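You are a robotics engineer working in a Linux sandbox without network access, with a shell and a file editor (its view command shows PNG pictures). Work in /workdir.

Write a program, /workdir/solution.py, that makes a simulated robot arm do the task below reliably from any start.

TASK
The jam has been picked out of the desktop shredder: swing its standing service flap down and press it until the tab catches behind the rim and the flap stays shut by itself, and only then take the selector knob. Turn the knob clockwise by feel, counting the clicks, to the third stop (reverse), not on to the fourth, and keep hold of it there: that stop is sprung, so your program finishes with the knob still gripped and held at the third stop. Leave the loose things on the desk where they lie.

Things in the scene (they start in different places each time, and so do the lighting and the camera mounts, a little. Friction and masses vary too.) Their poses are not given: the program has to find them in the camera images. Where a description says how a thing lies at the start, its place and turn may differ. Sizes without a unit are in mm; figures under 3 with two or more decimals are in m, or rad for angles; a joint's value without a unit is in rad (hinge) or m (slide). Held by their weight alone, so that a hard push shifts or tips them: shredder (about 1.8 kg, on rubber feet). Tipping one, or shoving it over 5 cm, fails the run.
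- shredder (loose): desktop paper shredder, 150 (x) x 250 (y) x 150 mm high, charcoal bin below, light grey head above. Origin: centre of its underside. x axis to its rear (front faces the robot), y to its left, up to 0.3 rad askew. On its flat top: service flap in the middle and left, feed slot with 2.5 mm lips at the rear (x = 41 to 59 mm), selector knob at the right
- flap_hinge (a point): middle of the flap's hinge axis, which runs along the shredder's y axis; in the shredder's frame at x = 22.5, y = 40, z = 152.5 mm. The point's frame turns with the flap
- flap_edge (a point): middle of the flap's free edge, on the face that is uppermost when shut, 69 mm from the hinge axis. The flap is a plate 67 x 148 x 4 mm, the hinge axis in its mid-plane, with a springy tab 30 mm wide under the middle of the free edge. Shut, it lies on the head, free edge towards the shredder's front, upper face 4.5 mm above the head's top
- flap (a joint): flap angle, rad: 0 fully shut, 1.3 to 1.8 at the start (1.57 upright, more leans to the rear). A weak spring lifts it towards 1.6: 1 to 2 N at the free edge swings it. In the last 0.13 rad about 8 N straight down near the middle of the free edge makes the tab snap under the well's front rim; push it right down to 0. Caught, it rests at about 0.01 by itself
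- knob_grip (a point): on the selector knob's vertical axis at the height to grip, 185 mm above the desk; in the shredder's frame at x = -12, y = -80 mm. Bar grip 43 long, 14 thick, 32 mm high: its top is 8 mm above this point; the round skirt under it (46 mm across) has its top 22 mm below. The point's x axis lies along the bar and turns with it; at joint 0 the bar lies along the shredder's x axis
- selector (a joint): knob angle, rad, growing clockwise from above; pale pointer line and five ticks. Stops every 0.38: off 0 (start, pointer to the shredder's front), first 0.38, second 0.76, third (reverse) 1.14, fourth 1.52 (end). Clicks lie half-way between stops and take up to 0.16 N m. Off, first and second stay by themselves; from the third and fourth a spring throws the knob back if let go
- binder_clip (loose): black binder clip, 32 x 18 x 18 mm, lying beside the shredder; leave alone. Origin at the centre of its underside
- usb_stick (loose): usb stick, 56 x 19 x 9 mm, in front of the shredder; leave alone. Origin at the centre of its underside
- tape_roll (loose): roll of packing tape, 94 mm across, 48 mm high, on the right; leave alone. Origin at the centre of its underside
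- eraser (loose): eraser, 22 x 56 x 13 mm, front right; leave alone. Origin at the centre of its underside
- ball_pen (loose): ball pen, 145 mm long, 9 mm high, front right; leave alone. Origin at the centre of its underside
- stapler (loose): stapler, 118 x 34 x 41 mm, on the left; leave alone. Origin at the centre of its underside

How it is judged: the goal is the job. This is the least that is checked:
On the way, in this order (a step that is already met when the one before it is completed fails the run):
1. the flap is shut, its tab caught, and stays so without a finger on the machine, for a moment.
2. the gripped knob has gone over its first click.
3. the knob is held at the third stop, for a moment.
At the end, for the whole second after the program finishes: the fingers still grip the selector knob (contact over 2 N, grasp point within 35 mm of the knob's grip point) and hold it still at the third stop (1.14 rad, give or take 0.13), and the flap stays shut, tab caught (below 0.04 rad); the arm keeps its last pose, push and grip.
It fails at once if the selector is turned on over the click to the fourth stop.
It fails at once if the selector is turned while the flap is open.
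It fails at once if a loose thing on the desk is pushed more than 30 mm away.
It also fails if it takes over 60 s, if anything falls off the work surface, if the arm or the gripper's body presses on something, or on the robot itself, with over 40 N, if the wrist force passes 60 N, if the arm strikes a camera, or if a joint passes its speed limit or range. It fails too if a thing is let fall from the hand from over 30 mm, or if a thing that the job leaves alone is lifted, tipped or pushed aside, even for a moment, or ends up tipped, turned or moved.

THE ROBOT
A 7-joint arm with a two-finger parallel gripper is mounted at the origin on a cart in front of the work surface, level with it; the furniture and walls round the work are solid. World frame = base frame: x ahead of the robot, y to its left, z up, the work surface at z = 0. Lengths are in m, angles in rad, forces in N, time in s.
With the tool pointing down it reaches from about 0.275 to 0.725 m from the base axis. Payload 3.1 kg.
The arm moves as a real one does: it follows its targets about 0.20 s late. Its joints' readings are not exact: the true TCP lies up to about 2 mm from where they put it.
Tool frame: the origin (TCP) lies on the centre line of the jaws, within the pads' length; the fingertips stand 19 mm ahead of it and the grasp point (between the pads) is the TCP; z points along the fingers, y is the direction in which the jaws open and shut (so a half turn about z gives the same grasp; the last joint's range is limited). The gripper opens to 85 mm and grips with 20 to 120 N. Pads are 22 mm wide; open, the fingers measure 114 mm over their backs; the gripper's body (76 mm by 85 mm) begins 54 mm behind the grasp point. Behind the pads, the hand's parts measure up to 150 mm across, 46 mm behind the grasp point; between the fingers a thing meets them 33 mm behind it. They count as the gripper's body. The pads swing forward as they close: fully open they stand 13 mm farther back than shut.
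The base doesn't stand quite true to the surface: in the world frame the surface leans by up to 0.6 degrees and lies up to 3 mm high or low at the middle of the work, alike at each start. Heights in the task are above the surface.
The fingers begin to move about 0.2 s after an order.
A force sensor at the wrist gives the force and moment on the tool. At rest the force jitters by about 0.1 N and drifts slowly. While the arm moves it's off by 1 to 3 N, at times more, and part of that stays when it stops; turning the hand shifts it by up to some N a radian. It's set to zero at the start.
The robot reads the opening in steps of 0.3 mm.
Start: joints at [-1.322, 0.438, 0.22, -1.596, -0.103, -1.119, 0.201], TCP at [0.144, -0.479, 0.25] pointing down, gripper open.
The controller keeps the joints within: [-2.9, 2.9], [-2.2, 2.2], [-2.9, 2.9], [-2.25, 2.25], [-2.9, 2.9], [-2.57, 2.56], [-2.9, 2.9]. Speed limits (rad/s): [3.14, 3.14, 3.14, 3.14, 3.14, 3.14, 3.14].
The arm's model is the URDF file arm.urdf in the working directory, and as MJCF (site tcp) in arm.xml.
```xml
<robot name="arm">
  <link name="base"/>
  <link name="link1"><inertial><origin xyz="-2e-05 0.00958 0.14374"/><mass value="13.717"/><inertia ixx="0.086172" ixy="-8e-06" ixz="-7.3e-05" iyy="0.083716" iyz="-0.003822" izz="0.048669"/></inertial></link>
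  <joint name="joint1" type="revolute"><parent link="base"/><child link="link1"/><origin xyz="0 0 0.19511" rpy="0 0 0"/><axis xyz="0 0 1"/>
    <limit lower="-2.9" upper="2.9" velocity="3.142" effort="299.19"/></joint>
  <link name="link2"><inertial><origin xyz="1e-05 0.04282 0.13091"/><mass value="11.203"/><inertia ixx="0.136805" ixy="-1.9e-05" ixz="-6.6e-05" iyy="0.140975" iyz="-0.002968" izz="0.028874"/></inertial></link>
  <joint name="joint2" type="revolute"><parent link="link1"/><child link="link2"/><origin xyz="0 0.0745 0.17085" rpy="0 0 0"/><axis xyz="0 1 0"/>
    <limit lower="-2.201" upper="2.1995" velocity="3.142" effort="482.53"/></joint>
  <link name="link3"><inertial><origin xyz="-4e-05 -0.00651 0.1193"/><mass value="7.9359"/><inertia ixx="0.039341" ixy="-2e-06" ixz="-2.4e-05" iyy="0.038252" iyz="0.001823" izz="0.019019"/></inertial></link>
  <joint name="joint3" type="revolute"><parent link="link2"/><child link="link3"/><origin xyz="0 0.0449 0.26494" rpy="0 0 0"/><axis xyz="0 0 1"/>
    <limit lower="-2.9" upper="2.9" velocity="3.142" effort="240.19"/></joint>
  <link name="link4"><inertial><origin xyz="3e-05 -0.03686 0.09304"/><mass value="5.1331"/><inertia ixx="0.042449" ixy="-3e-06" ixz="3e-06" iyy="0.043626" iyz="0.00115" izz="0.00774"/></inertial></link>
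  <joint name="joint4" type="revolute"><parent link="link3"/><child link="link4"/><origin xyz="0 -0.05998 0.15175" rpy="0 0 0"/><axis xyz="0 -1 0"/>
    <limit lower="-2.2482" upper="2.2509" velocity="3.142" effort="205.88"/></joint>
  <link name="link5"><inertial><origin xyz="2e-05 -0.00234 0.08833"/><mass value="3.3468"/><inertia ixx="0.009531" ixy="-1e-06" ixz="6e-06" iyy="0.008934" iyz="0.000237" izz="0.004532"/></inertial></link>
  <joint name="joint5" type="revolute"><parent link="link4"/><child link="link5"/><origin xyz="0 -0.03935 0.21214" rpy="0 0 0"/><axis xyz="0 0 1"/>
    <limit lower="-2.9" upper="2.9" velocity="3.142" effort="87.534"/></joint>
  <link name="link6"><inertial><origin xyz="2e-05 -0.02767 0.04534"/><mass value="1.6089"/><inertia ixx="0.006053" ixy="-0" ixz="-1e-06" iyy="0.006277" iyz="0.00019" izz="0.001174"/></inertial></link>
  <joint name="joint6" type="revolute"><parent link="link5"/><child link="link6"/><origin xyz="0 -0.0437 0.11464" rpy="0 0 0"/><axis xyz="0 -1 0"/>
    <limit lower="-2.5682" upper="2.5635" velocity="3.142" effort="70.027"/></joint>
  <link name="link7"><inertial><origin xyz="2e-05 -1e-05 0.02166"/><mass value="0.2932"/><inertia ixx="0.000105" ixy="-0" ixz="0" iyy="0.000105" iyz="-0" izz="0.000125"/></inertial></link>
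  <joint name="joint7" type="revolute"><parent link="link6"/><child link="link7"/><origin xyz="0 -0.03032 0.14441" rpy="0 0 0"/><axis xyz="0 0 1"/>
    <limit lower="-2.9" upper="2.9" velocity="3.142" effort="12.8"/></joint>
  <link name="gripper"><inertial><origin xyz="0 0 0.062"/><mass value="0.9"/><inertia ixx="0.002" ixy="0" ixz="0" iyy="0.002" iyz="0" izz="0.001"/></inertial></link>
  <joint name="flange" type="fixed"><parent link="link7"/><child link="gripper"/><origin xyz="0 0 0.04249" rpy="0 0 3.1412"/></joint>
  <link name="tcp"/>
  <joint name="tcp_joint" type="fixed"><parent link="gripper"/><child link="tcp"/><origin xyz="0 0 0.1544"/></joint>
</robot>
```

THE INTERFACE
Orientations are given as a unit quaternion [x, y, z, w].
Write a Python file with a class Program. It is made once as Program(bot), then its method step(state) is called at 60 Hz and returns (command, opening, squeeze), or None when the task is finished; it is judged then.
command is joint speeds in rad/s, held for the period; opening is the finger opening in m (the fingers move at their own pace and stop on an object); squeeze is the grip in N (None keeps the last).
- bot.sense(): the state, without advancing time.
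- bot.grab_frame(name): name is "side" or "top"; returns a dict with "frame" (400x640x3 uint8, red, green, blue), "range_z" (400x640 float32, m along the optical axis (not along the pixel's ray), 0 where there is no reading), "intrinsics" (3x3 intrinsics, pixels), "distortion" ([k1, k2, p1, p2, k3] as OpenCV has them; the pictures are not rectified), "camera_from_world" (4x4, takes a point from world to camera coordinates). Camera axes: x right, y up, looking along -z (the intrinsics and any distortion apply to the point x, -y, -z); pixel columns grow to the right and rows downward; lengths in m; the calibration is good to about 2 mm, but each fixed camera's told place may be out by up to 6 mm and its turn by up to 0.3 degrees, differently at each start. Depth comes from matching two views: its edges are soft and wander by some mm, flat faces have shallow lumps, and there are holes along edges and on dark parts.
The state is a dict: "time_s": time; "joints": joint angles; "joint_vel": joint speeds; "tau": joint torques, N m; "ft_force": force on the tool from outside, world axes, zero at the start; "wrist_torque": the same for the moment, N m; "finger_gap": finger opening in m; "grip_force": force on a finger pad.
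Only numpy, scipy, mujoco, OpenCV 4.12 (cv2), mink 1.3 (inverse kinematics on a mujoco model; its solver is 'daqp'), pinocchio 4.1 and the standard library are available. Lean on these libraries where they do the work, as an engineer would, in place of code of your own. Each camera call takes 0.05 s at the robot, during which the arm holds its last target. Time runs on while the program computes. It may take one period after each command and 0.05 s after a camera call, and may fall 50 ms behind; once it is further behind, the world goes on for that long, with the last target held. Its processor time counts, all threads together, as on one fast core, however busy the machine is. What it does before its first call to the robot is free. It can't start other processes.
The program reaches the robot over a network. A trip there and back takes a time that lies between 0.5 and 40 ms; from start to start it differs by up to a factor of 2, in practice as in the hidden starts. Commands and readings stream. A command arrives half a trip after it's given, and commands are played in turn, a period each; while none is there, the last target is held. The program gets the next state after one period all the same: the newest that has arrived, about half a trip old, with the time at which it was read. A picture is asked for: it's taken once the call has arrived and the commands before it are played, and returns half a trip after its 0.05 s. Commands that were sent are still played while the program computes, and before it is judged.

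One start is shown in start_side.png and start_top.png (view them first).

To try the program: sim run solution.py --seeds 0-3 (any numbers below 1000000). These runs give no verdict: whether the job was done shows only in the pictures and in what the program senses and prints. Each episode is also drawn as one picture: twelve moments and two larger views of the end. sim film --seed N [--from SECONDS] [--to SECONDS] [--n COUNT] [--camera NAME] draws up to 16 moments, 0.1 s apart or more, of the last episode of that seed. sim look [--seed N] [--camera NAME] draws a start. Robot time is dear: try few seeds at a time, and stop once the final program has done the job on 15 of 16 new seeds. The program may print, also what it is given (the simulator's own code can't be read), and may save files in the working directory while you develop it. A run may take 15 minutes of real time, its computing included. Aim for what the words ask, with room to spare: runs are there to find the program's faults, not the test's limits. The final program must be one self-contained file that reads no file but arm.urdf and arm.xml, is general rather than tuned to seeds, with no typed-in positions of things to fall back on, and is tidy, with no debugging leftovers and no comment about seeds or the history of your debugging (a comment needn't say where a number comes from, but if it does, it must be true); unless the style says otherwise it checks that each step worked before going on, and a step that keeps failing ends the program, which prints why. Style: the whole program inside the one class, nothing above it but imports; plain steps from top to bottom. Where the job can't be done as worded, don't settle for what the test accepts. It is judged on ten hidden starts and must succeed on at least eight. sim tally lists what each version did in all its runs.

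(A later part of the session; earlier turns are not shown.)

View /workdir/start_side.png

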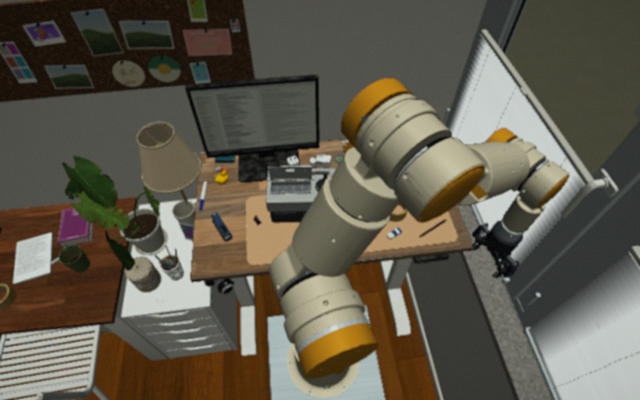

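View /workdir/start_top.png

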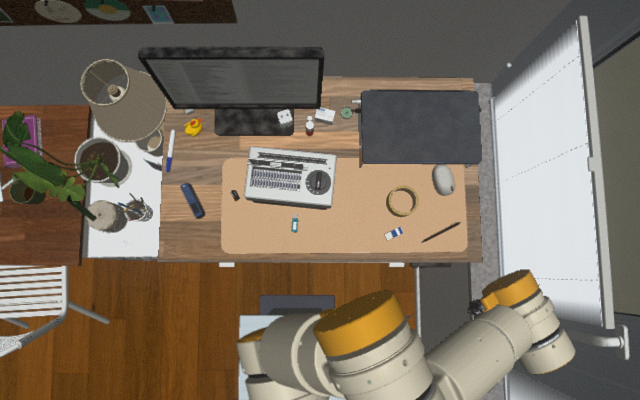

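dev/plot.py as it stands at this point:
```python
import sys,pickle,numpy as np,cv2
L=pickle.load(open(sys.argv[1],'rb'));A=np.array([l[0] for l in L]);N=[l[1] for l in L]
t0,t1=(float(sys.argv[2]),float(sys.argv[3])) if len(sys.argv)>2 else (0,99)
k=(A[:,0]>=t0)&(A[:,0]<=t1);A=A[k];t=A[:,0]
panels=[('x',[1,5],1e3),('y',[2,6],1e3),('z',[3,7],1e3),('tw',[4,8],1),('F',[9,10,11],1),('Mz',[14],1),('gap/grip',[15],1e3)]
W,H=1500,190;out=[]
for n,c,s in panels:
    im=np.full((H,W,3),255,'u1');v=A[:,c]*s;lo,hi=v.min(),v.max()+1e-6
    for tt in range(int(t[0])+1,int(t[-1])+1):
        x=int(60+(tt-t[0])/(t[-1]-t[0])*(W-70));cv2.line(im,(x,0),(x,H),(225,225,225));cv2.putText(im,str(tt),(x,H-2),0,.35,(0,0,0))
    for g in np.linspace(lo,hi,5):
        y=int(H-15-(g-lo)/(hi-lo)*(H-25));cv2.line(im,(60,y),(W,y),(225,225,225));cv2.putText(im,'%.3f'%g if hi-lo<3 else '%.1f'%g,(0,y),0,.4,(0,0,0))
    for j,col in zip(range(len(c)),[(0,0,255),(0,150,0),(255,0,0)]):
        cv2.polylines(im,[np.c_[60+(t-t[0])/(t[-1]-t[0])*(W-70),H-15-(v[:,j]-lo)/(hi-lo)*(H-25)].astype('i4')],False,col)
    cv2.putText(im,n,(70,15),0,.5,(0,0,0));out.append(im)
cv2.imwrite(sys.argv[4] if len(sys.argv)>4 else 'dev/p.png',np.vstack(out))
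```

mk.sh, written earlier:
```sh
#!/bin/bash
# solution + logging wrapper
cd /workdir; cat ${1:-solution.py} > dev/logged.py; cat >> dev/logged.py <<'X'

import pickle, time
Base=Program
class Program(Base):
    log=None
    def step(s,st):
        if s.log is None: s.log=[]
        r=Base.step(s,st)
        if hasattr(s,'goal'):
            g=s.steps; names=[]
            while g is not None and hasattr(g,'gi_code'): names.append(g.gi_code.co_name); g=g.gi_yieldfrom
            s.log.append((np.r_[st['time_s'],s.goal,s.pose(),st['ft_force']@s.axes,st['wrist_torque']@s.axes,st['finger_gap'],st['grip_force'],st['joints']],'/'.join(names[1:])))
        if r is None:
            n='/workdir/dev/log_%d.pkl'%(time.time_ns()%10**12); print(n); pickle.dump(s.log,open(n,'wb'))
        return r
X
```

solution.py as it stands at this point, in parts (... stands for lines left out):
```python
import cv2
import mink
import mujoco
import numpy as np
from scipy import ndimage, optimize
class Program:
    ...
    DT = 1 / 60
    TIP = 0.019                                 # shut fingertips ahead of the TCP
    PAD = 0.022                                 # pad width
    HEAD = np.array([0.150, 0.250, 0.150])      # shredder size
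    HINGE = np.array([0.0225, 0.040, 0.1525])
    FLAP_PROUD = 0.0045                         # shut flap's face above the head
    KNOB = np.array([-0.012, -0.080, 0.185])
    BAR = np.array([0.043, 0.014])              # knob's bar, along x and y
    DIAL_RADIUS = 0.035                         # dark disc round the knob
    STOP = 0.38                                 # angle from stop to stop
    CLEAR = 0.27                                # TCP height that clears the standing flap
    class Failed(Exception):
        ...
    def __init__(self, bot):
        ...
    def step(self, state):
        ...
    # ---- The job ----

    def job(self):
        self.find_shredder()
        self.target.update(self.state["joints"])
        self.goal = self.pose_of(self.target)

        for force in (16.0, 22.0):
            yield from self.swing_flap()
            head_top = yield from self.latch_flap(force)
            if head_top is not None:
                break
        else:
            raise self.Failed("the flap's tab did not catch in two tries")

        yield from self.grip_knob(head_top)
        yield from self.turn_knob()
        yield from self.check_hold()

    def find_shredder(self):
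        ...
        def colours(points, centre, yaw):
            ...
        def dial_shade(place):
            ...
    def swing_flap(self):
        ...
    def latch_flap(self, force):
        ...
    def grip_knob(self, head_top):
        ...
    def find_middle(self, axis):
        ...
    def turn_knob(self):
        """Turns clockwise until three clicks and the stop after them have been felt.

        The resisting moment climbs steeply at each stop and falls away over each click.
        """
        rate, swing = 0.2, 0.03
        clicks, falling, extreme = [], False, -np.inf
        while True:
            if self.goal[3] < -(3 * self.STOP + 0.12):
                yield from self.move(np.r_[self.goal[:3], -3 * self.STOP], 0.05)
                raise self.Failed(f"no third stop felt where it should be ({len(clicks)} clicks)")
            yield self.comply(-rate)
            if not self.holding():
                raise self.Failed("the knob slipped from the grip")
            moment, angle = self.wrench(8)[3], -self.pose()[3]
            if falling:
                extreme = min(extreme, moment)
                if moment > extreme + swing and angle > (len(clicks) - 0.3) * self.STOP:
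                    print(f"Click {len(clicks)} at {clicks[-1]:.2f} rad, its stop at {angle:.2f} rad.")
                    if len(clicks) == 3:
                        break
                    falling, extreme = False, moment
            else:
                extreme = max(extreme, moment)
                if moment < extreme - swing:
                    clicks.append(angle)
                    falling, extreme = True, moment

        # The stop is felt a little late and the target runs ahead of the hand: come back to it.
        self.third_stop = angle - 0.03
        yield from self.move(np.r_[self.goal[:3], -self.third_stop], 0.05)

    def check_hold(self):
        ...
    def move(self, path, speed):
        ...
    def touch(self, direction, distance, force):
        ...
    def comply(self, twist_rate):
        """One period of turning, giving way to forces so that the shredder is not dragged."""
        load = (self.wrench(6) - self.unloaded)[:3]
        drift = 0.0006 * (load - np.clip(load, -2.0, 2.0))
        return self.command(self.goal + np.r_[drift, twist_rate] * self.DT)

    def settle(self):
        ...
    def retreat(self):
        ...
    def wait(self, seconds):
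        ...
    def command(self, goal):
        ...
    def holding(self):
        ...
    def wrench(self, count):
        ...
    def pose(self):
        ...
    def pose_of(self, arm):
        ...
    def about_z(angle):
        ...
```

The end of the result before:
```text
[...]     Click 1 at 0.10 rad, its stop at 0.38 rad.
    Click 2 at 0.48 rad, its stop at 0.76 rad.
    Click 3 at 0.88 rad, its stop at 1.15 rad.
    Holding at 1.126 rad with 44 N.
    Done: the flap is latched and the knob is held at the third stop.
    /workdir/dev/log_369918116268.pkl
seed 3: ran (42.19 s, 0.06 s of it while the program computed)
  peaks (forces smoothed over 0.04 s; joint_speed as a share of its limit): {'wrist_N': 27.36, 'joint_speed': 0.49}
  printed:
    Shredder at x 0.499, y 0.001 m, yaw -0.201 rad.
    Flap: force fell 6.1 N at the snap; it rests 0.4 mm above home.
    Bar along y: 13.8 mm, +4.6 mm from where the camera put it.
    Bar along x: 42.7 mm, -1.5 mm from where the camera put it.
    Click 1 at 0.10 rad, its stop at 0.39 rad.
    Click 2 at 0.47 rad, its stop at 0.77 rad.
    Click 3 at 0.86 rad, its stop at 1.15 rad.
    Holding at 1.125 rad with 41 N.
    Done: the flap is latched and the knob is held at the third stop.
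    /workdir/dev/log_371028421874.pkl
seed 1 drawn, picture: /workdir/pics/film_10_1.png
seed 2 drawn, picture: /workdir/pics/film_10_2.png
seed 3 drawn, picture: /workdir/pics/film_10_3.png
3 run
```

```bash
cd /workdir; python3 dev/plot.py dev/log_370008809428.pkl 0 60 dev/p.png;python3 dev/plot.py dev/log_369918116268.pkl 31 60 dev/q.png; sim film --seed 2 --from 3 --to 14 --n 12 --camera side
```

View /workdir/dev/p.png

View /workdir/dev/q.png

View /workdir/pics/film_10_1.png

```text
picture: /workdir/pics/part_0_2.png
```

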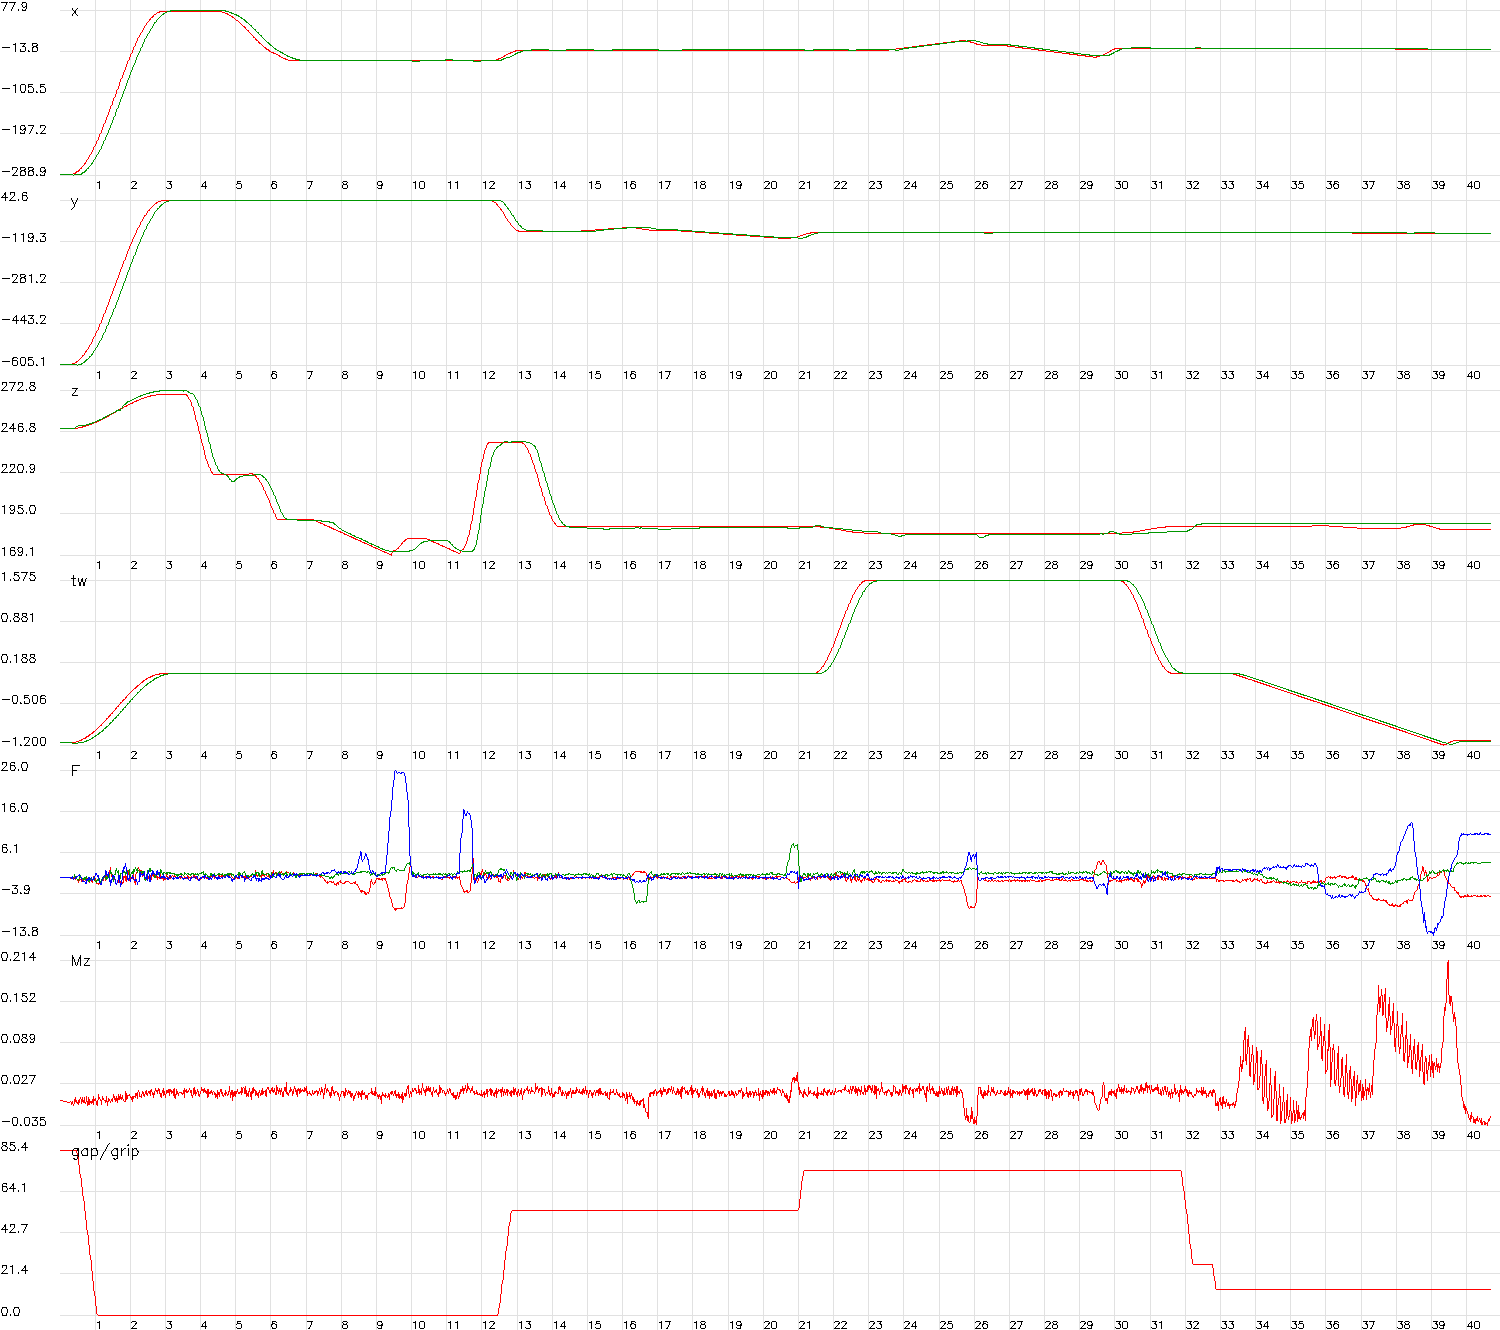

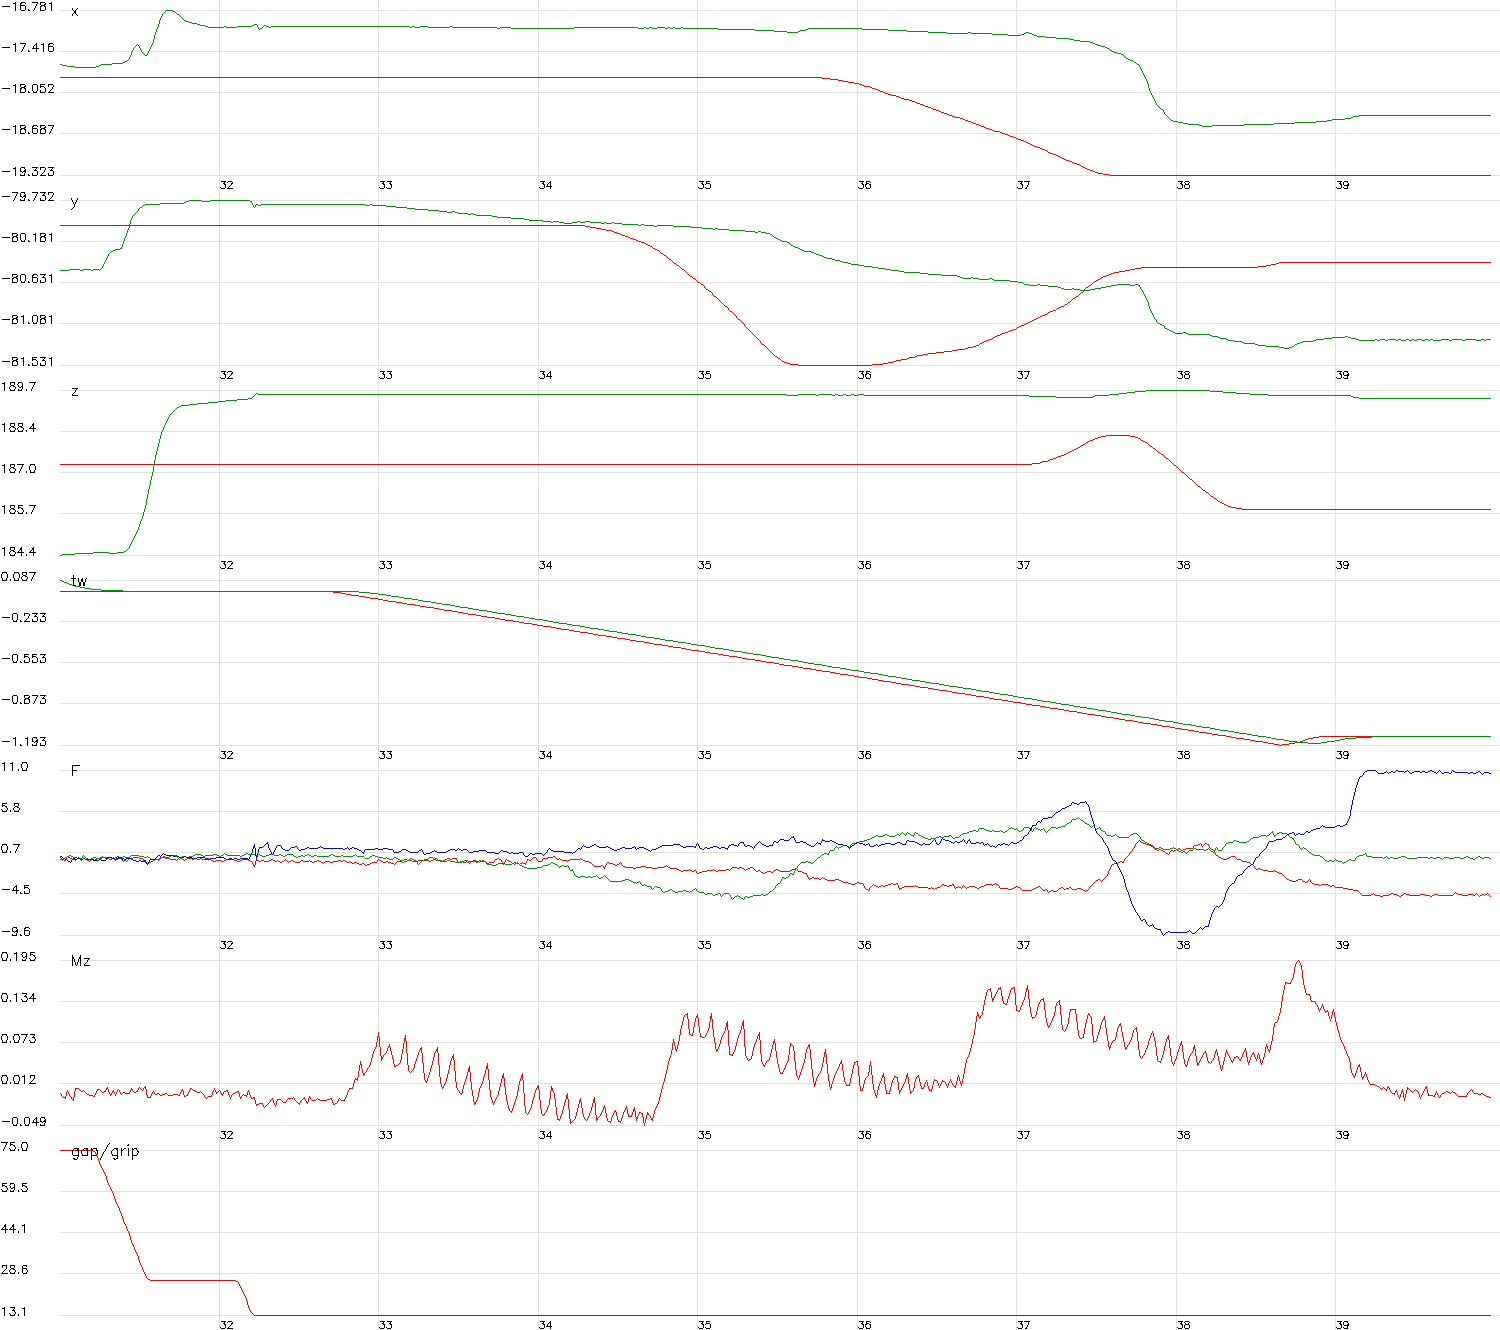

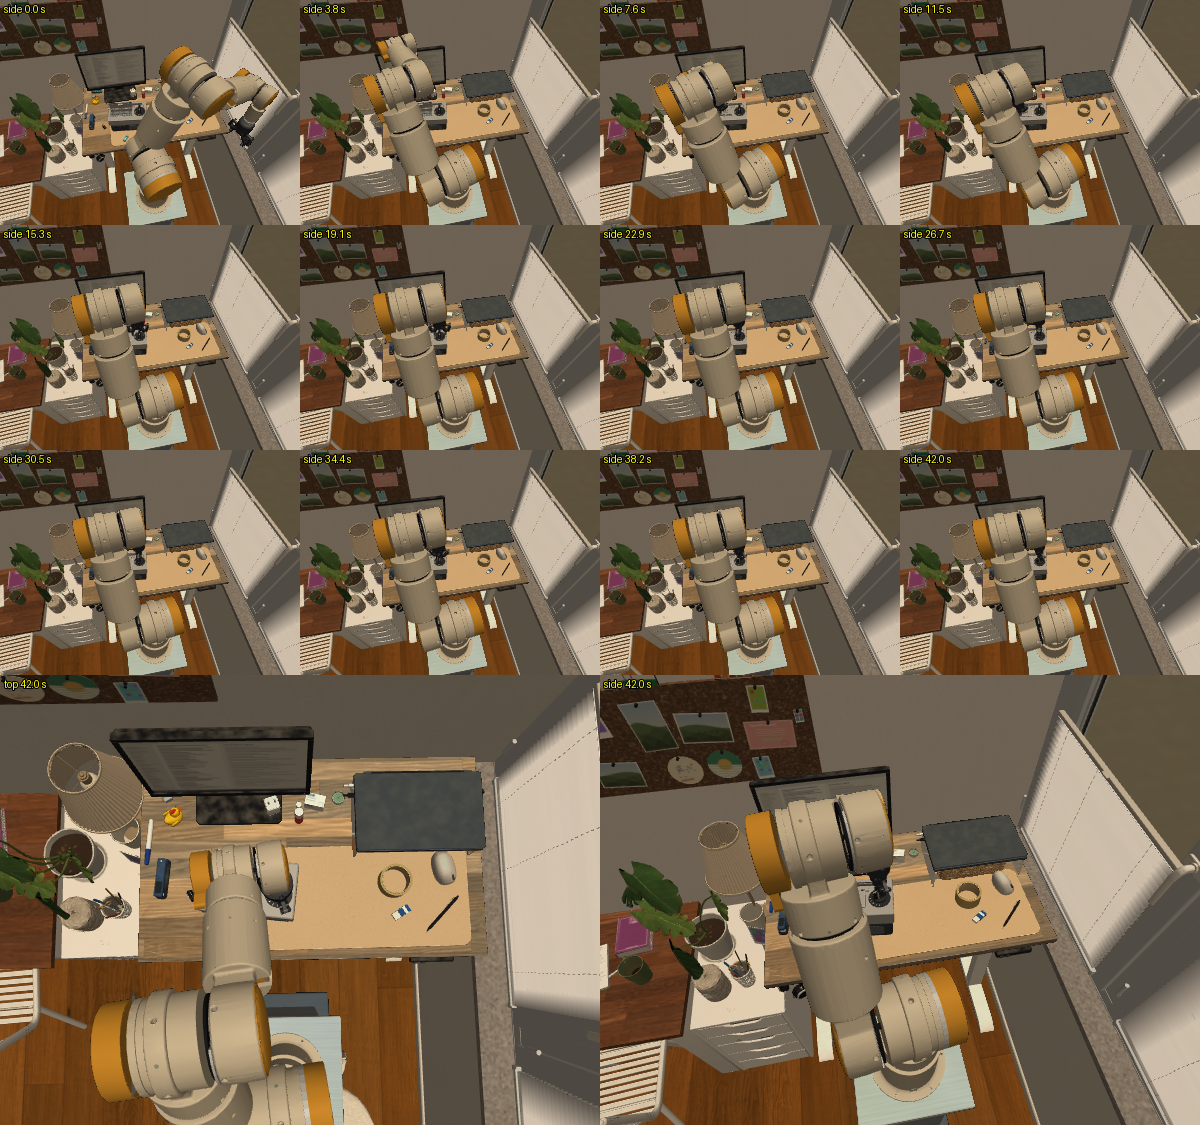

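```bash
cd /workdir; python3 - <<'E'
s=open('solution.py').read()
def r(a,b):
    global s
    assert s.count(a)==1,a
    s=s.replace(a,b)
r('''        """One period of turning, giving way to forces so that the shredder is not dragged."""
        load = (self.wrench(6) - self.unloaded)[:3]
        drift = 0.0006 * (load - np.clip(load, -2.0, 2.0))
''','''        """One period of turning, giving way so that the shredder is neither dragged nor lifted.

        Leaning on the knob is harmless, and the arm is stiff that way, so it gives least there.
        """
        load = (self.wrench(6) - self.unloaded)[:3]
        drift = np.array([3e-4, 3e-4, 1e-4]) * (load - np.clip(load, [-2, -2, 0], [2, 2, 12]))
''')
r('''        clicks, falling, extreme = [], False, -np.inf''','''        clicks, falling, extreme = 0, False, -np.inf''')
r("({len(clicks)} clicks)","({clicks} clicks)")
r("(len(clicks) - 0.3)","(clicks - 0.3)")
r('''f"Click {len(clicks)} at {clicks[-1]:.2f} rad, its stop at {angle:.2f} rad."''','''f"Click {clicks}, then a stop at {angle:.2f} rad."''')
r("if len(clicks) == 3","if clicks == 3")
r("clicks.append(angle)","clicks += 1")
r('''        self.third_stop = angle - 0.03
        yield from self.move(np.r_[self.goal[:3], -self.third_stop], 0.05)''','''        yield from self.move(np.r_[self.goal[:3], 0.015 - angle], 0.05)''')
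open('solution.py','w').write(s)
open('dev/weak.py','w').write(s.replace("(16.0, 22.0)","(3.0, 22.0)"))
E
dev/mk.sh dev/weak.py; sim run dev/logged.py --seeds 4;  dev/mk.sh; sim run dev/logged.py --seeds 5-7
cat > dev/st.py <<'E'
import sys,pickle,numpy as np
for p in sys.argv[1:]:
    L=pickle.load(open(p,'rb'));A=np.array([l[0] for l in L]);N=np.array([l[1] for l in L])
    i=np.flatnonzero(np.char.startswith(N,'turn'))[0];F=A[i:,9:12]-A[i-60:i-50,9:12].mean(0)
    print(p,'lat %.1f z %.1f..%.1f end'%(np.hypot(F[:,0],F[:,1]).max(),F[:,2].min(),F[:,2].max()),F[-1].round(1),'maxang %.3f'%-A[i:,8].min(),'Mz',A[-10:,14].mean().round(3),'q',A[:,17:].min(0).round(1),A[:,17:].max(0).round(1))
E
python3 dev/st.py $(ls -t dev/log_*.pkl | head -4)
```

```text
seed 4: ran (51.43 s)
  peaks (forces smoothed over 0.04 s; joint_speed as a share of its limit): {'wrist_N': 30.86, 'joint_speed': 0.49}
  printed:
    Shredder at x 0.577, y -0.034 m, yaw -0.013 rad.
    Flap: force fell 0.8 N at the snap; it rests -0.1 mm above home.
    Flap: force fell 3.2 N at the snap; it rests 0.5 mm above home.
    Bar along y: 14.0 mm, -3.5 mm from where the camera put it.
    Bar along x: 42.9 mm, +5.6 mm from where the camera put it.
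    Click 1, then a stop at 0.38 rad.
    Click 2, then a stop at 0.77 rad.
    Click 3, then a stop at 1.14 rad.
    Holding at 1.133 rad with 43 N.
    Done: the flap is latched and the knob is held at the third stop.
    /workdir/dev/log_572743644686.pkl
seed 4 drawn, picture: /workdir/pics/film_11_4.png
1 run
seed 5: ran (41.64 s)
  peaks (forces smoothed over 0.04 s; joint_speed as a share of its limit): {'wrist_N': 25.96, 'joint_speed': 0.49}
  printed:
    Shredder at x 0.489, y 0.036 m, yaw -0.566 rad.
    Flap: force fell 6.0 N at the snap; it rests 0.4 mm above home.
    Bar along y: 13.8 mm, -0.4 mm from where the camera put it.
    Bar along x: 42.7 mm, -0.1 mm from where the camera put it.
    Click 1, then a stop at 0.39 rad.
    Click 2, then a stop at 0.77 rad.
    Click 3, then a stop at 1.15 rad.
    Holding at 1.133 rad with 43 N.
    Done: the flap is latched and the knob is held at the third stop.
    /workdir/dev/log_690961466349.pkl
seed 6: ran (42.15 s)
  peaks (forces smoothed over 0.04 s; joint_speed as a share of its limit): {'wrist_N': 26.02, 'joint_speed': 0.49}
  printed:
    Shredder at x 0.525, y 0.006 m, yaw 0.331 rad.
    Flap: force fell 5.5 N at the snap; it rests 0.4 mm above home.
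    Bar along y: 14.2 mm, +1.3 mm from where the camera put it.
    Bar along x: 42.8 mm, +1.3 mm from where the camera put it.
    Click 1, then a stop at 0.39 rad.
    Click 2, then a stop at 0.77 rad.
    Click 3, then a stop at 1.15 rad.
    Holding at 1.136 rad with 41 N.
    Done: the flap is latched and the knob is held at the third stop.
    /workdir/dev/log_698517499372.pkl
seed 7: ran (42.43 s)
  peaks (forces smoothed over 0.04 s; joint_speed as a share of its limit): {'wrist_N': 26.76, 'joint_speed': 0.49}
  printed:
    Shredder at x 0.532, y 0.082 m, yaw -0.161 rad.
    Flap: force fell 5.8 N at the snap; it rests 0.4 mm above home.
    Bar along y: 13.8 mm, +1.0 mm from where the camera put it.
    Bar along x: 42.7 mm, +1.0 mm from where the camera put it.
    Click 1, then a stop at 0.39 rad.
    Click 2, then a stop at 0.77 rad.
    Click 3, then a stop at 1.15 rad.
    Holding at 1.144 rad with 42 N.
    Done: the flap is latched and the knob is held at the third stop.
    /workdir/dev/log_699525957459.pkl
seed 5 drawn, picture: /workdir/pics/film_14_5.png
seed 6 drawn, picture: /workdir/pics/film_14_6.png
seed 7 drawn, picture: /workdir/pics/film_14_7.png
3 run
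dev/log_699525957459.pkl lat 6.9 z -0.7..4.2 end [-2.1  4.5  1.9] maxang 1.179 Mz 0.047 q [-1.3  0.3 -0.  -1.8 -0.1 -1.4 -1.3] [ 0.4  0.8  0.2 -0.9  0.  -0.9  1.5]
dev/log_698517499372.pkl lat 6.1 z -2.6..2.7 end [-0.1 -5.7 -1. ] maxang 1.177 Mz 0.03 q [-1.3  0.3 -0.  -1.8 -0.1 -1.3 -1.9] [ 0.2  0.7  0.2 -1.1  0.  -0.9  0.8]
dev/log_690961466349.pkl lat 6.6 z 0.2..6.6 end [-2.8 -2.2  6.2] maxang 1.170 Mz 0.018 q [-1.3  0.3 -0.  -1.9 -0.1 -1.3 -1. ] [ 0.3  0.7  0.2 -1.2 -0.  -0.8  1.8]
dev/log_572743644686.pkl lat 6.7 z 0.6..7.7 end [ 2.  -3.4  7.4] maxang 1.170 Mz 0.024 q [-1.3  0.3 -0.  -1.7 -0.1 -1.5 -1.7] [ 0.1  0.9  0.2 -0.7  0.  -1.   1.1]
```

```bash
cd /workdir; python3 dev/plot.py dev/log_572743644686.pkl 4 23 dev/p.png
```

View /workdir/dev/p.png

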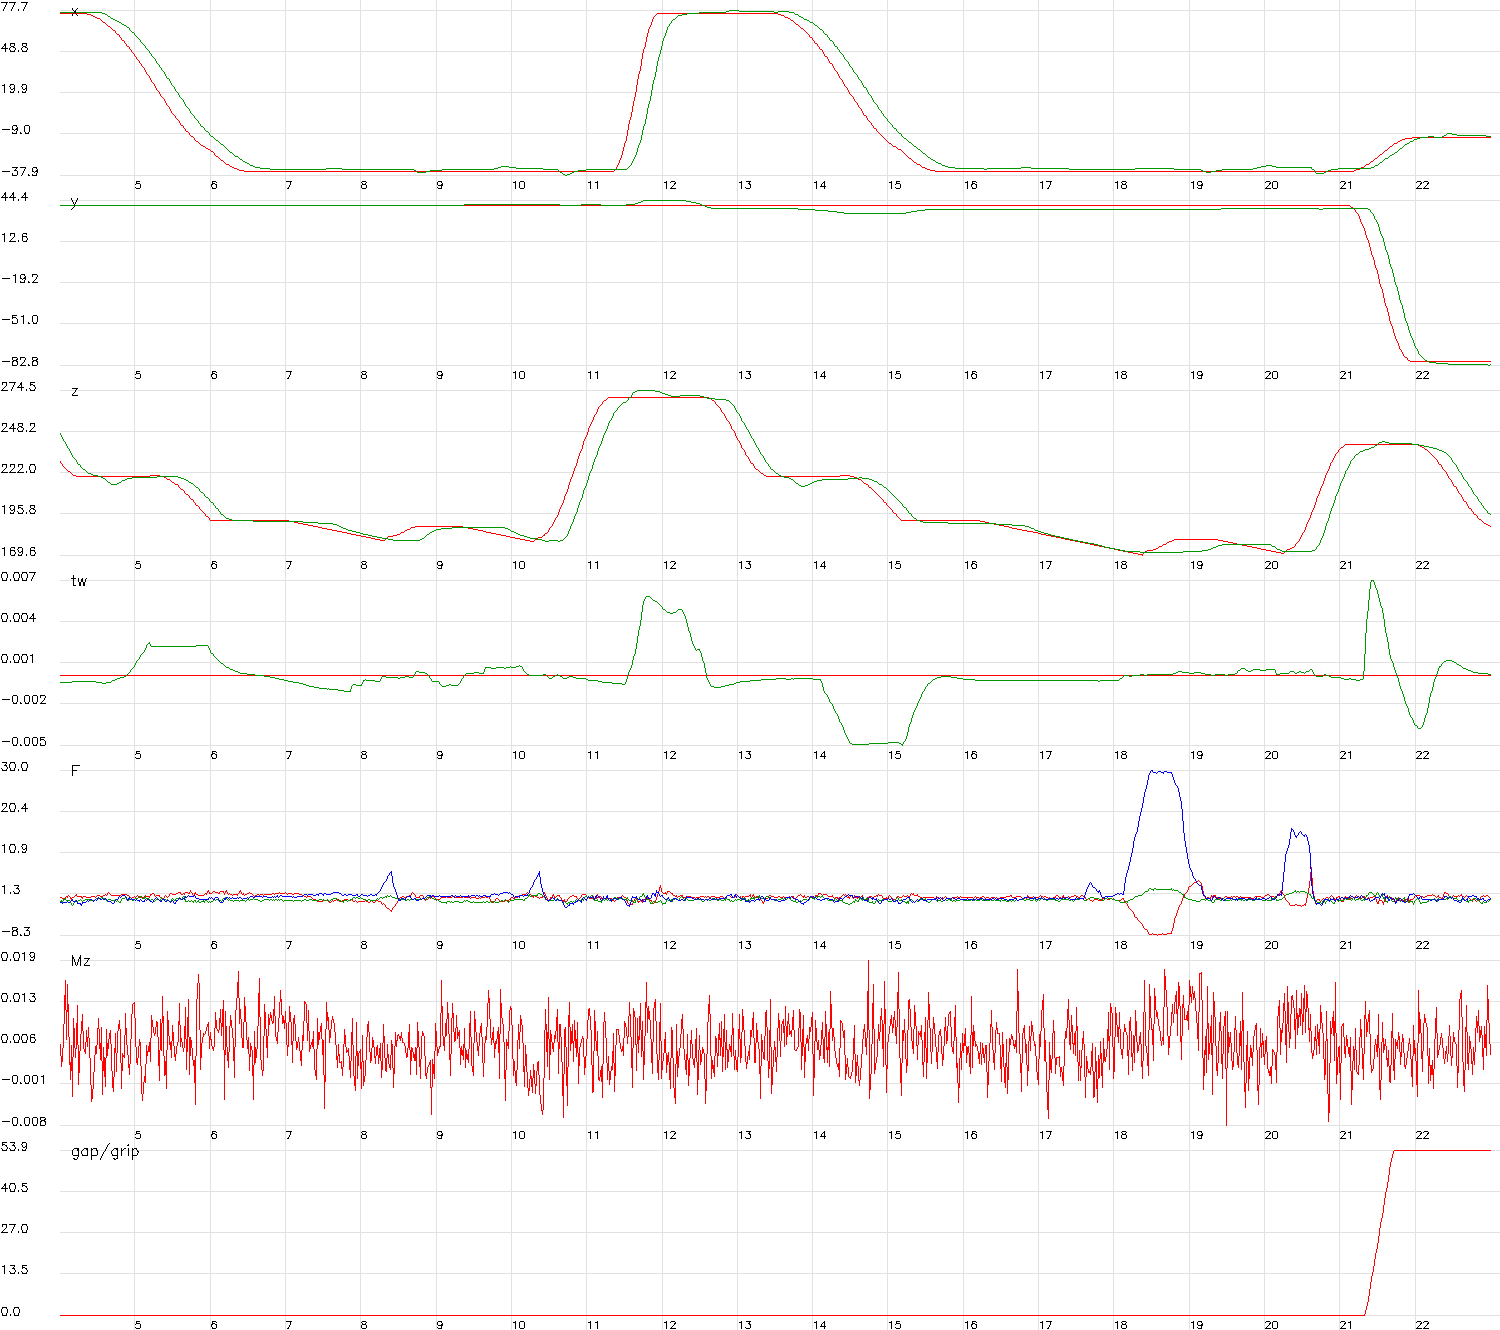

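```bash
cd /workdir; sim run solution.py --seeds 100-107 | grep -v drawn
```

```text
seed 100: ran (42.86 s, 0.08 s of it while the program computed)
  peaks (forces smoothed over 0.04 s; joint_speed as a share of its limit): {'wrist_N': 25.64, 'joint_speed': 0.49}
  printed:
    Shredder at x 0.503, y -0.005 m, yaw -0.149 rad.
    Flap: force fell 5.9 N at the snap; it rests 0.4 mm above home.
    Bar along y: 14.1 mm, +10.4 mm from where the camera put it.
    Bar along x: 42.7 mm, -0.3 mm from where the camera put it.
    Click 1, then a stop at 0.39 rad.
    Click 2, then a stop at 0.77 rad.
    Click 3, then a stop at 1.15 rad.
    Holding at 1.134 rad with 42 N.
    Done: the flap is latched and the knob is held at the third stop.
seed 101: ran (41.91 s)
  peaks (forces smoothed over 0.04 s; joint_speed as a share of its limit): {'wrist_N': 26.72, 'joint_speed': 0.49}
  printed:
    Shredder at x 0.507, y -0.008 m, yaw 0.059 rad.
    Flap: force fell 5.3 N at the snap; it rests 0.3 mm above home.
    Bar along y: 13.7 mm, +0.8 mm from where the camera put it.
    Bar along x: 42.7 mm, +0.4 mm from where the camera put it.
    Click 1, then a stop at 0.38 rad.
    Click 2, then a stop at 0.77 rad.
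    Click 3, then a stop at 1.15 rad.
    Holding at 1.134 rad with 43 N.
    Done: the flap is latched and the knob is held at the third stop.
seed 102: ran (40.67 s)
  peaks (forces smoothed over 0.04 s; joint_speed as a share of its limit): {'wrist_N': 25.52, 'joint_speed': 0.49}
  printed:
    Shredder at x 0.528, y -0.046 m, yaw -0.428 rad.
    Flap: force fell 7.0 N at the snap; it rests 0.3 mm above home.
    Bar along y: 13.7 mm, -5.4 mm from where the camera put it.
    Bar along x: 42.7 mm, -5.0 mm from where the camera put it.
    Click 1, then a stop at 0.38 rad.
    Click 2, then a stop at 0.77 rad.
    Click 3, then a stop at 1.15 rad.
    Holding at 1.136 rad with 43 N.
    Done: the flap is latched and the knob is held at the third stop.
seed 103: ran (40.81 s, 0.05 s of it while the program computed)
  peaks (forces smoothed over 0.04 s; joint_speed as a share of its limit): {'wrist_N': 25.22, 'joint_speed': 0.49}
  printed:
    Shredder at x 0.554, y -0.006 m, yaw 0.142 rad.
    Flap: force fell 7.1 N at the snap; it rests 0.4 mm above home.
    Bar along y: 14.3 mm, -10.1 mm from where the camera put it.
    Bar along x: 43.1 mm, -1.9 mm from where the camera put it.
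    Click 1, then a stop at 0.39 rad.
    Click 2, then a stop at 0.77 rad.
    Click 3, then a stop at 1.15 rad.
    Holding at 1.143 rad with 42 N.
    Done: the flap is latched and the knob is held at the third stop.
seed 104: ran (42.48 s)
  peaks (forces smoothed over 0.04 s; joint_speed as a share of its limit): {'wrist_N': 25.91, 'joint_speed': 0.49}
  printed:
    Shredder at x 0.515, y 0.000 m, yaw -0.158 rad.
    Flap: force fell 5.6 N at the snap; it rests 0.4 mm above home.
    Bar along y: 13.7 mm, -0.2 mm from where the camera put it.
    Bar along x: 42.7 mm, +6.2 mm from where the camera put it.
    Click 1, then a stop at 0.38 rad.
    Click 2, then a stop at 0.77 rad.
    Click 3, then a stop at 1.15 rad.
    Holding at 1.133 rad with 42 N.
    Done: the flap is latched and the knob is held at the third stop.
seed 105: ran (41.14 s)
  peaks (forces smoothed over 0.04 s; joint_speed as a share of its limit): {'wrist_N': 25.75, 'joint_speed': 0.49}
  printed:
    Shredder at x 0.519, y 0.099 m, yaw 0.137 rad.
    Flap: force fell 7.2 N at the snap; it rests 0.3 mm above home.
    Bar along y: 13.7 mm, -5.5 mm from where the camera put it.
    Bar along x: 42.7 mm, -6.1 mm from where the camera put it.
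    Click 1, then a stop at 0.38 rad.
    Click 2, then a stop at 0.76 rad.
    Click 3, then a stop at 1.15 rad.
    Holding at 1.134 rad with 43 N.
    Done: the flap is latched and the knob is held at the third stop.
seed 106: ran (42.28 s)
  peaks (forces smoothed over 0.04 s; joint_speed as a share of its limit): {'wrist_N': 27.2, 'joint_speed': 0.49}
  printed:
    Shredder at x 0.507, y -0.061 m, yaw 0.135 rad.
    Flap: force fell 6.3 N at the snap; it rests 0.3 mm above home.
    Bar along y: 14.2 mm, +4.9 mm from where the camera put it.
    Bar along x: 42.9 mm, +1.6 mm from where the camera put it.
    Click 1, then a stop at 0.38 rad.
    Click 2, then a stop at 0.77 rad.
    Click 3, then a stop at 1.14 rad.
    Holding at 1.131 rad with 42 N.
    Done: the flap is latched and the knob is held at the third stop.
seed 107: ran (42.61 s, 0.07 s of it while the program computed)
  peaks (forces smoothed over 0.04 s; joint_speed as a share of its limit): {'wrist_N': 27.88, 'joint_speed': 0.49}
  printed:
    Shredder at x 0.496, y -0.059 m, yaw 0.156 rad.
    Flap: force fell 5.6 N at the snap; it rests 0.5 mm above home.
    Bar along y: 14.1 mm, +5.0 mm from where the camera put it.
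    Bar along x: 42.7 mm, +4.2 mm from where the camera put it.
    Click 1, then a stop at 0.39 rad.
    Click 2, then a stop at 0.77 rad.
    Click 3, then a stop at 1.15 rad.
    Holding at 1.138 rad with 42 N.
    Done: the flap is latched and the knob is held at the third stop.
8 run
```

```bash
cd /workdir; sim run solution.py --seeds 108-115 | grep -v "Click [12]"; sim tally
```

```text
seed 108: ran (41.86 s, 0.09 s of it while the program computed)
  peaks (forces smoothed over 0.04 s; joint_speed as a share of its limit): {'wrist_N': 26.31, 'joint_speed': 0.49}
  printed:
    Shredder at x 0.520, y -0.022 m, yaw -0.463 rad.
    Flap: force fell 6.6 N at the snap; it rests 0.4 mm above home.
    Bar along y: 13.7 mm, +3.6 mm from where the camera put it.
    Bar along x: 42.7 mm, -3.1 mm from where the camera put it.
    Click 3, then a stop at 1.15 rad.
    Holding at 1.140 rad with 43 N.
    Done: the flap is latched and the knob is held at the third stop.
seed 109: ran (42.87 s, 0.06 s of it while the program computed)
  peaks (forces smoothed over 0.04 s; joint_speed as a share of its limit): {'wrist_N': 25.72, 'joint_speed': 0.49}
  printed:
    Shredder at x 0.530, y 0.063 m, yaw -0.102 rad.
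    Flap: force fell 5.7 N at the snap; it rests 0.4 mm above home.
    Bar along y: 13.7 mm, +9.9 mm from where the camera put it.
    Bar along x: 42.7 mm, -2.5 mm from where the camera put it.
    Click 3, then a stop at 1.15 rad.
    Holding at 1.140 rad with 43 N.
    Done: the flap is latched and the knob is held at the third stop.
seed 110: ran (43.26 s)
  peaks (forces smoothed over 0.04 s; joint_speed as a share of its limit): {'wrist_N': 25.76, 'joint_speed': 0.49}
  printed:
    Shredder at x 0.538, y 0.017 m, yaw 0.057 rad.
    Flap: force fell 5.5 N at the snap; it rests 0.4 mm above home.
    Bar along y: 13.6 mm, +1.5 mm from where the camera put it.
    Bar along x: 42.7 mm, +10.2 mm from where the camera put it.
    Click 3, then a stop at 1.15 rad.
    Holding at 1.137 rad with 43 N.
    Done: the flap is latched and the knob is held at the third stop.
seed 111: ran (42.48 s, 0.06 s of it while the program computed)
  peaks (forces smoothed over 0.04 s; joint_speed as a share of its limit): {'wrist_N': 25.26, 'joint_speed': 0.49}
  printed:
    Shredder at x 0.509, y -0.049 m, yaw -0.099 rad.
    Flap: force fell 6.5 N at the snap; it rests 0.3 mm above home.
    Bar along y: 13.9 mm, +8.1 mm from where the camera put it.
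    Bar along x: 42.8 mm, -0.1 mm from where the camera put it.
    Click 3, then a stop at 1.15 rad.
    Holding at 1.139 rad with 43 N.
    Done: the flap is latched and the knob is held at the third stop.
seed 112: ran (41.18 s, 0.07 s of it while the program computed)
  peaks (forces smoothed over 0.04 s; joint_speed as a share of its limit): {'wrist_N': 25.16, 'joint_speed': 0.49}
  printed:
    Shredder at x 0.537, y 0.098 m, yaw -0.238 rad.
    Flap: force fell 6.8 N at the snap; it rests 0.3 mm above home.
    Bar along y: 13.7 mm, -7.5 mm from where the camera put it.
    Bar along x: 42.7 mm, -2.9 mm from where the camera put it.
    Click 3, then a stop at 1.15 rad.
    Holding at 1.133 rad with 42 N.
    Done: the flap is latched and the knob is held at the third stop.
seed 113: ran (40.91 s, 0.06 s of it while the program computed)
  peaks (forces smoothed over 0.04 s; joint_speed as a share of its limit): {'wrist_N': 25.65, 'joint_speed': 0.49}
  printed:
    Shredder at x 0.507, y -0.032 m, yaw -0.128 rad.
    Flap: force fell 6.5 N at the snap; it rests 0.3 mm above home.
    Bar along y: 13.7 mm, -4.2 mm from where the camera put it.
    Bar along x: 42.7 mm, -4.6 mm from where the camera put it.
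    Click 3, then a stop at 1.15 rad.
    Holding at 1.135 rad with 43 N.
    Done: the flap is latched and the knob is held at the third stop.
seed 114: ran (43.26 s)
  peaks (forces smoothed over 0.04 s; joint_speed as a share of its limit): {'wrist_N': 26.15, 'joint_speed': 0.49}
  printed:
    Shredder at x 0.510, y -0.009 m, yaw 0.188 rad.
    Flap: force fell 5.1 N at the snap; it rests 0.5 mm above home.
    Bar along y: 14.0 mm, +6.6 mm from where the camera put it.
    Bar along x: 42.7 mm, +7.3 mm from where the camera put it.
    Click 3, then a stop at 1.15 rad.
    Holding at 1.138 rad with 43 N.
    Done: the flap is latched and the knob is held at the third stop.
seed 115: ran (42.28 s, 0.05 s of it while the program computed)
  peaks (forces smoothed over 0.04 s; joint_speed as a share of its limit): {'wrist_N': 26.76, 'joint_speed': 0.49}
  printed:
    Shredder at x 0.512, y 0.007 m, yaw 0.165 rad.
    Flap: force fell 6.1 N at the snap; it rests 0.4 mm above home.
    Bar along y: 13.8 mm, +1.0 mm from where the camera put it.
    Bar along x: 42.8 mm, +2.8 mm from where the camera put it.
    Click 3, then a stop at 1.15 rad.
    Holding at 1.134 rad with 43 N.
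    Done: the flap is latched and the knob is held at the third stop.
seed 108 drawn, picture: /workdir/pics/film_30_108.png
seed 109 drawn, picture: /workdir/pics/film_30_109.png
seed 110 drawn, picture: /workdir/pics/film_30_110.png
seed 111 drawn, picture: /workdir/pics/film_30_111.png
seed 112 drawn, picture: /workdir/pics/film_30_112.png
seed 113 drawn, picture: /workdir/pics/film_30_113.png
seed 114 drawn, picture: /workdir/pics/film_30_114.png
seed 115 drawn, picture: /workdir/pics/film_30_115.png
8 run
version 1, dev/grab.py: 6 runs, on seeds 0-5; peak wrist force 0 N, highest fall 0 mm, largest shift of a thing to be left alone 0 mm
version 2, dev/logged.py: 1 runs, on seeds 0; peak wrist force 24 N, highest fall 0 mm, largest shift of a thing to be left alone 0 mm
version 3, dev/logged.py: 3 runs, on seeds 1-3; peak wrist force 27 N, highest fall 0 mm, largest shift of a thing to be left alone 0 mm
version 4, dev/logged.py: 1 runs, on seeds 4; peak wrist force 31 N, highest fall 0 mm, largest shift of a thing to be left alone 0 mm
version 5, dev/logged.py: 3 runs, on seeds 5-7; peak wrist force 27 N, highest fall 0 mm, largest shift of a thing to be left alone 0 mm
version 6, solution.py as it stands: 16 runs, on seeds 100-115; peak wrist force 28 N, highest fall 0 mm, largest shift of a thing to be left alone 0 mm
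```

```bash
cd /workdir; python3 -c "
import cv2,numpy as np
o=[]
for s in (108,111):
    im=cv2.imread(f'pics/film_30_{s}.png');o.append(cv2.resize(im[830:980,800:1000],None,fx=4,fy=4,interpolation=cv2.INTER_CUBIC))
cv2.imwrite('dev/a.png',np.hstack(o))"; rm -rf __pycache__
```

View /workdir/dev/a.png

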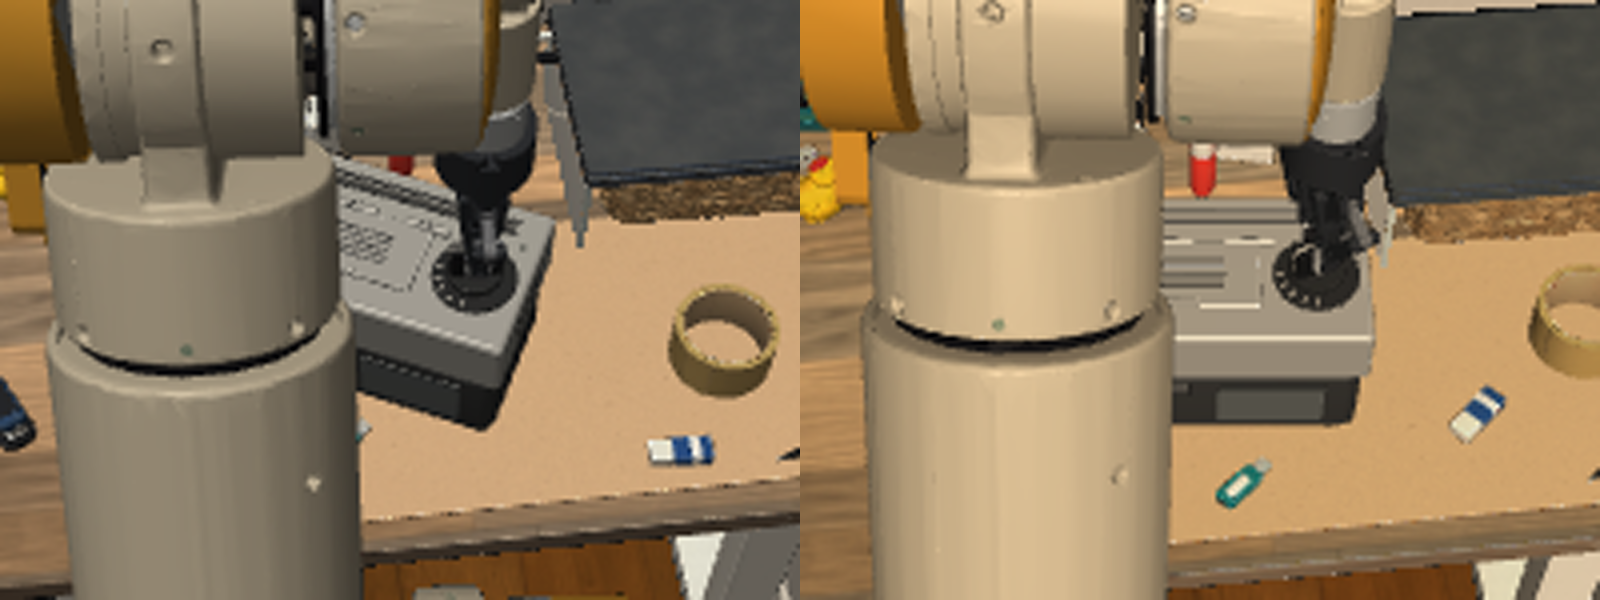

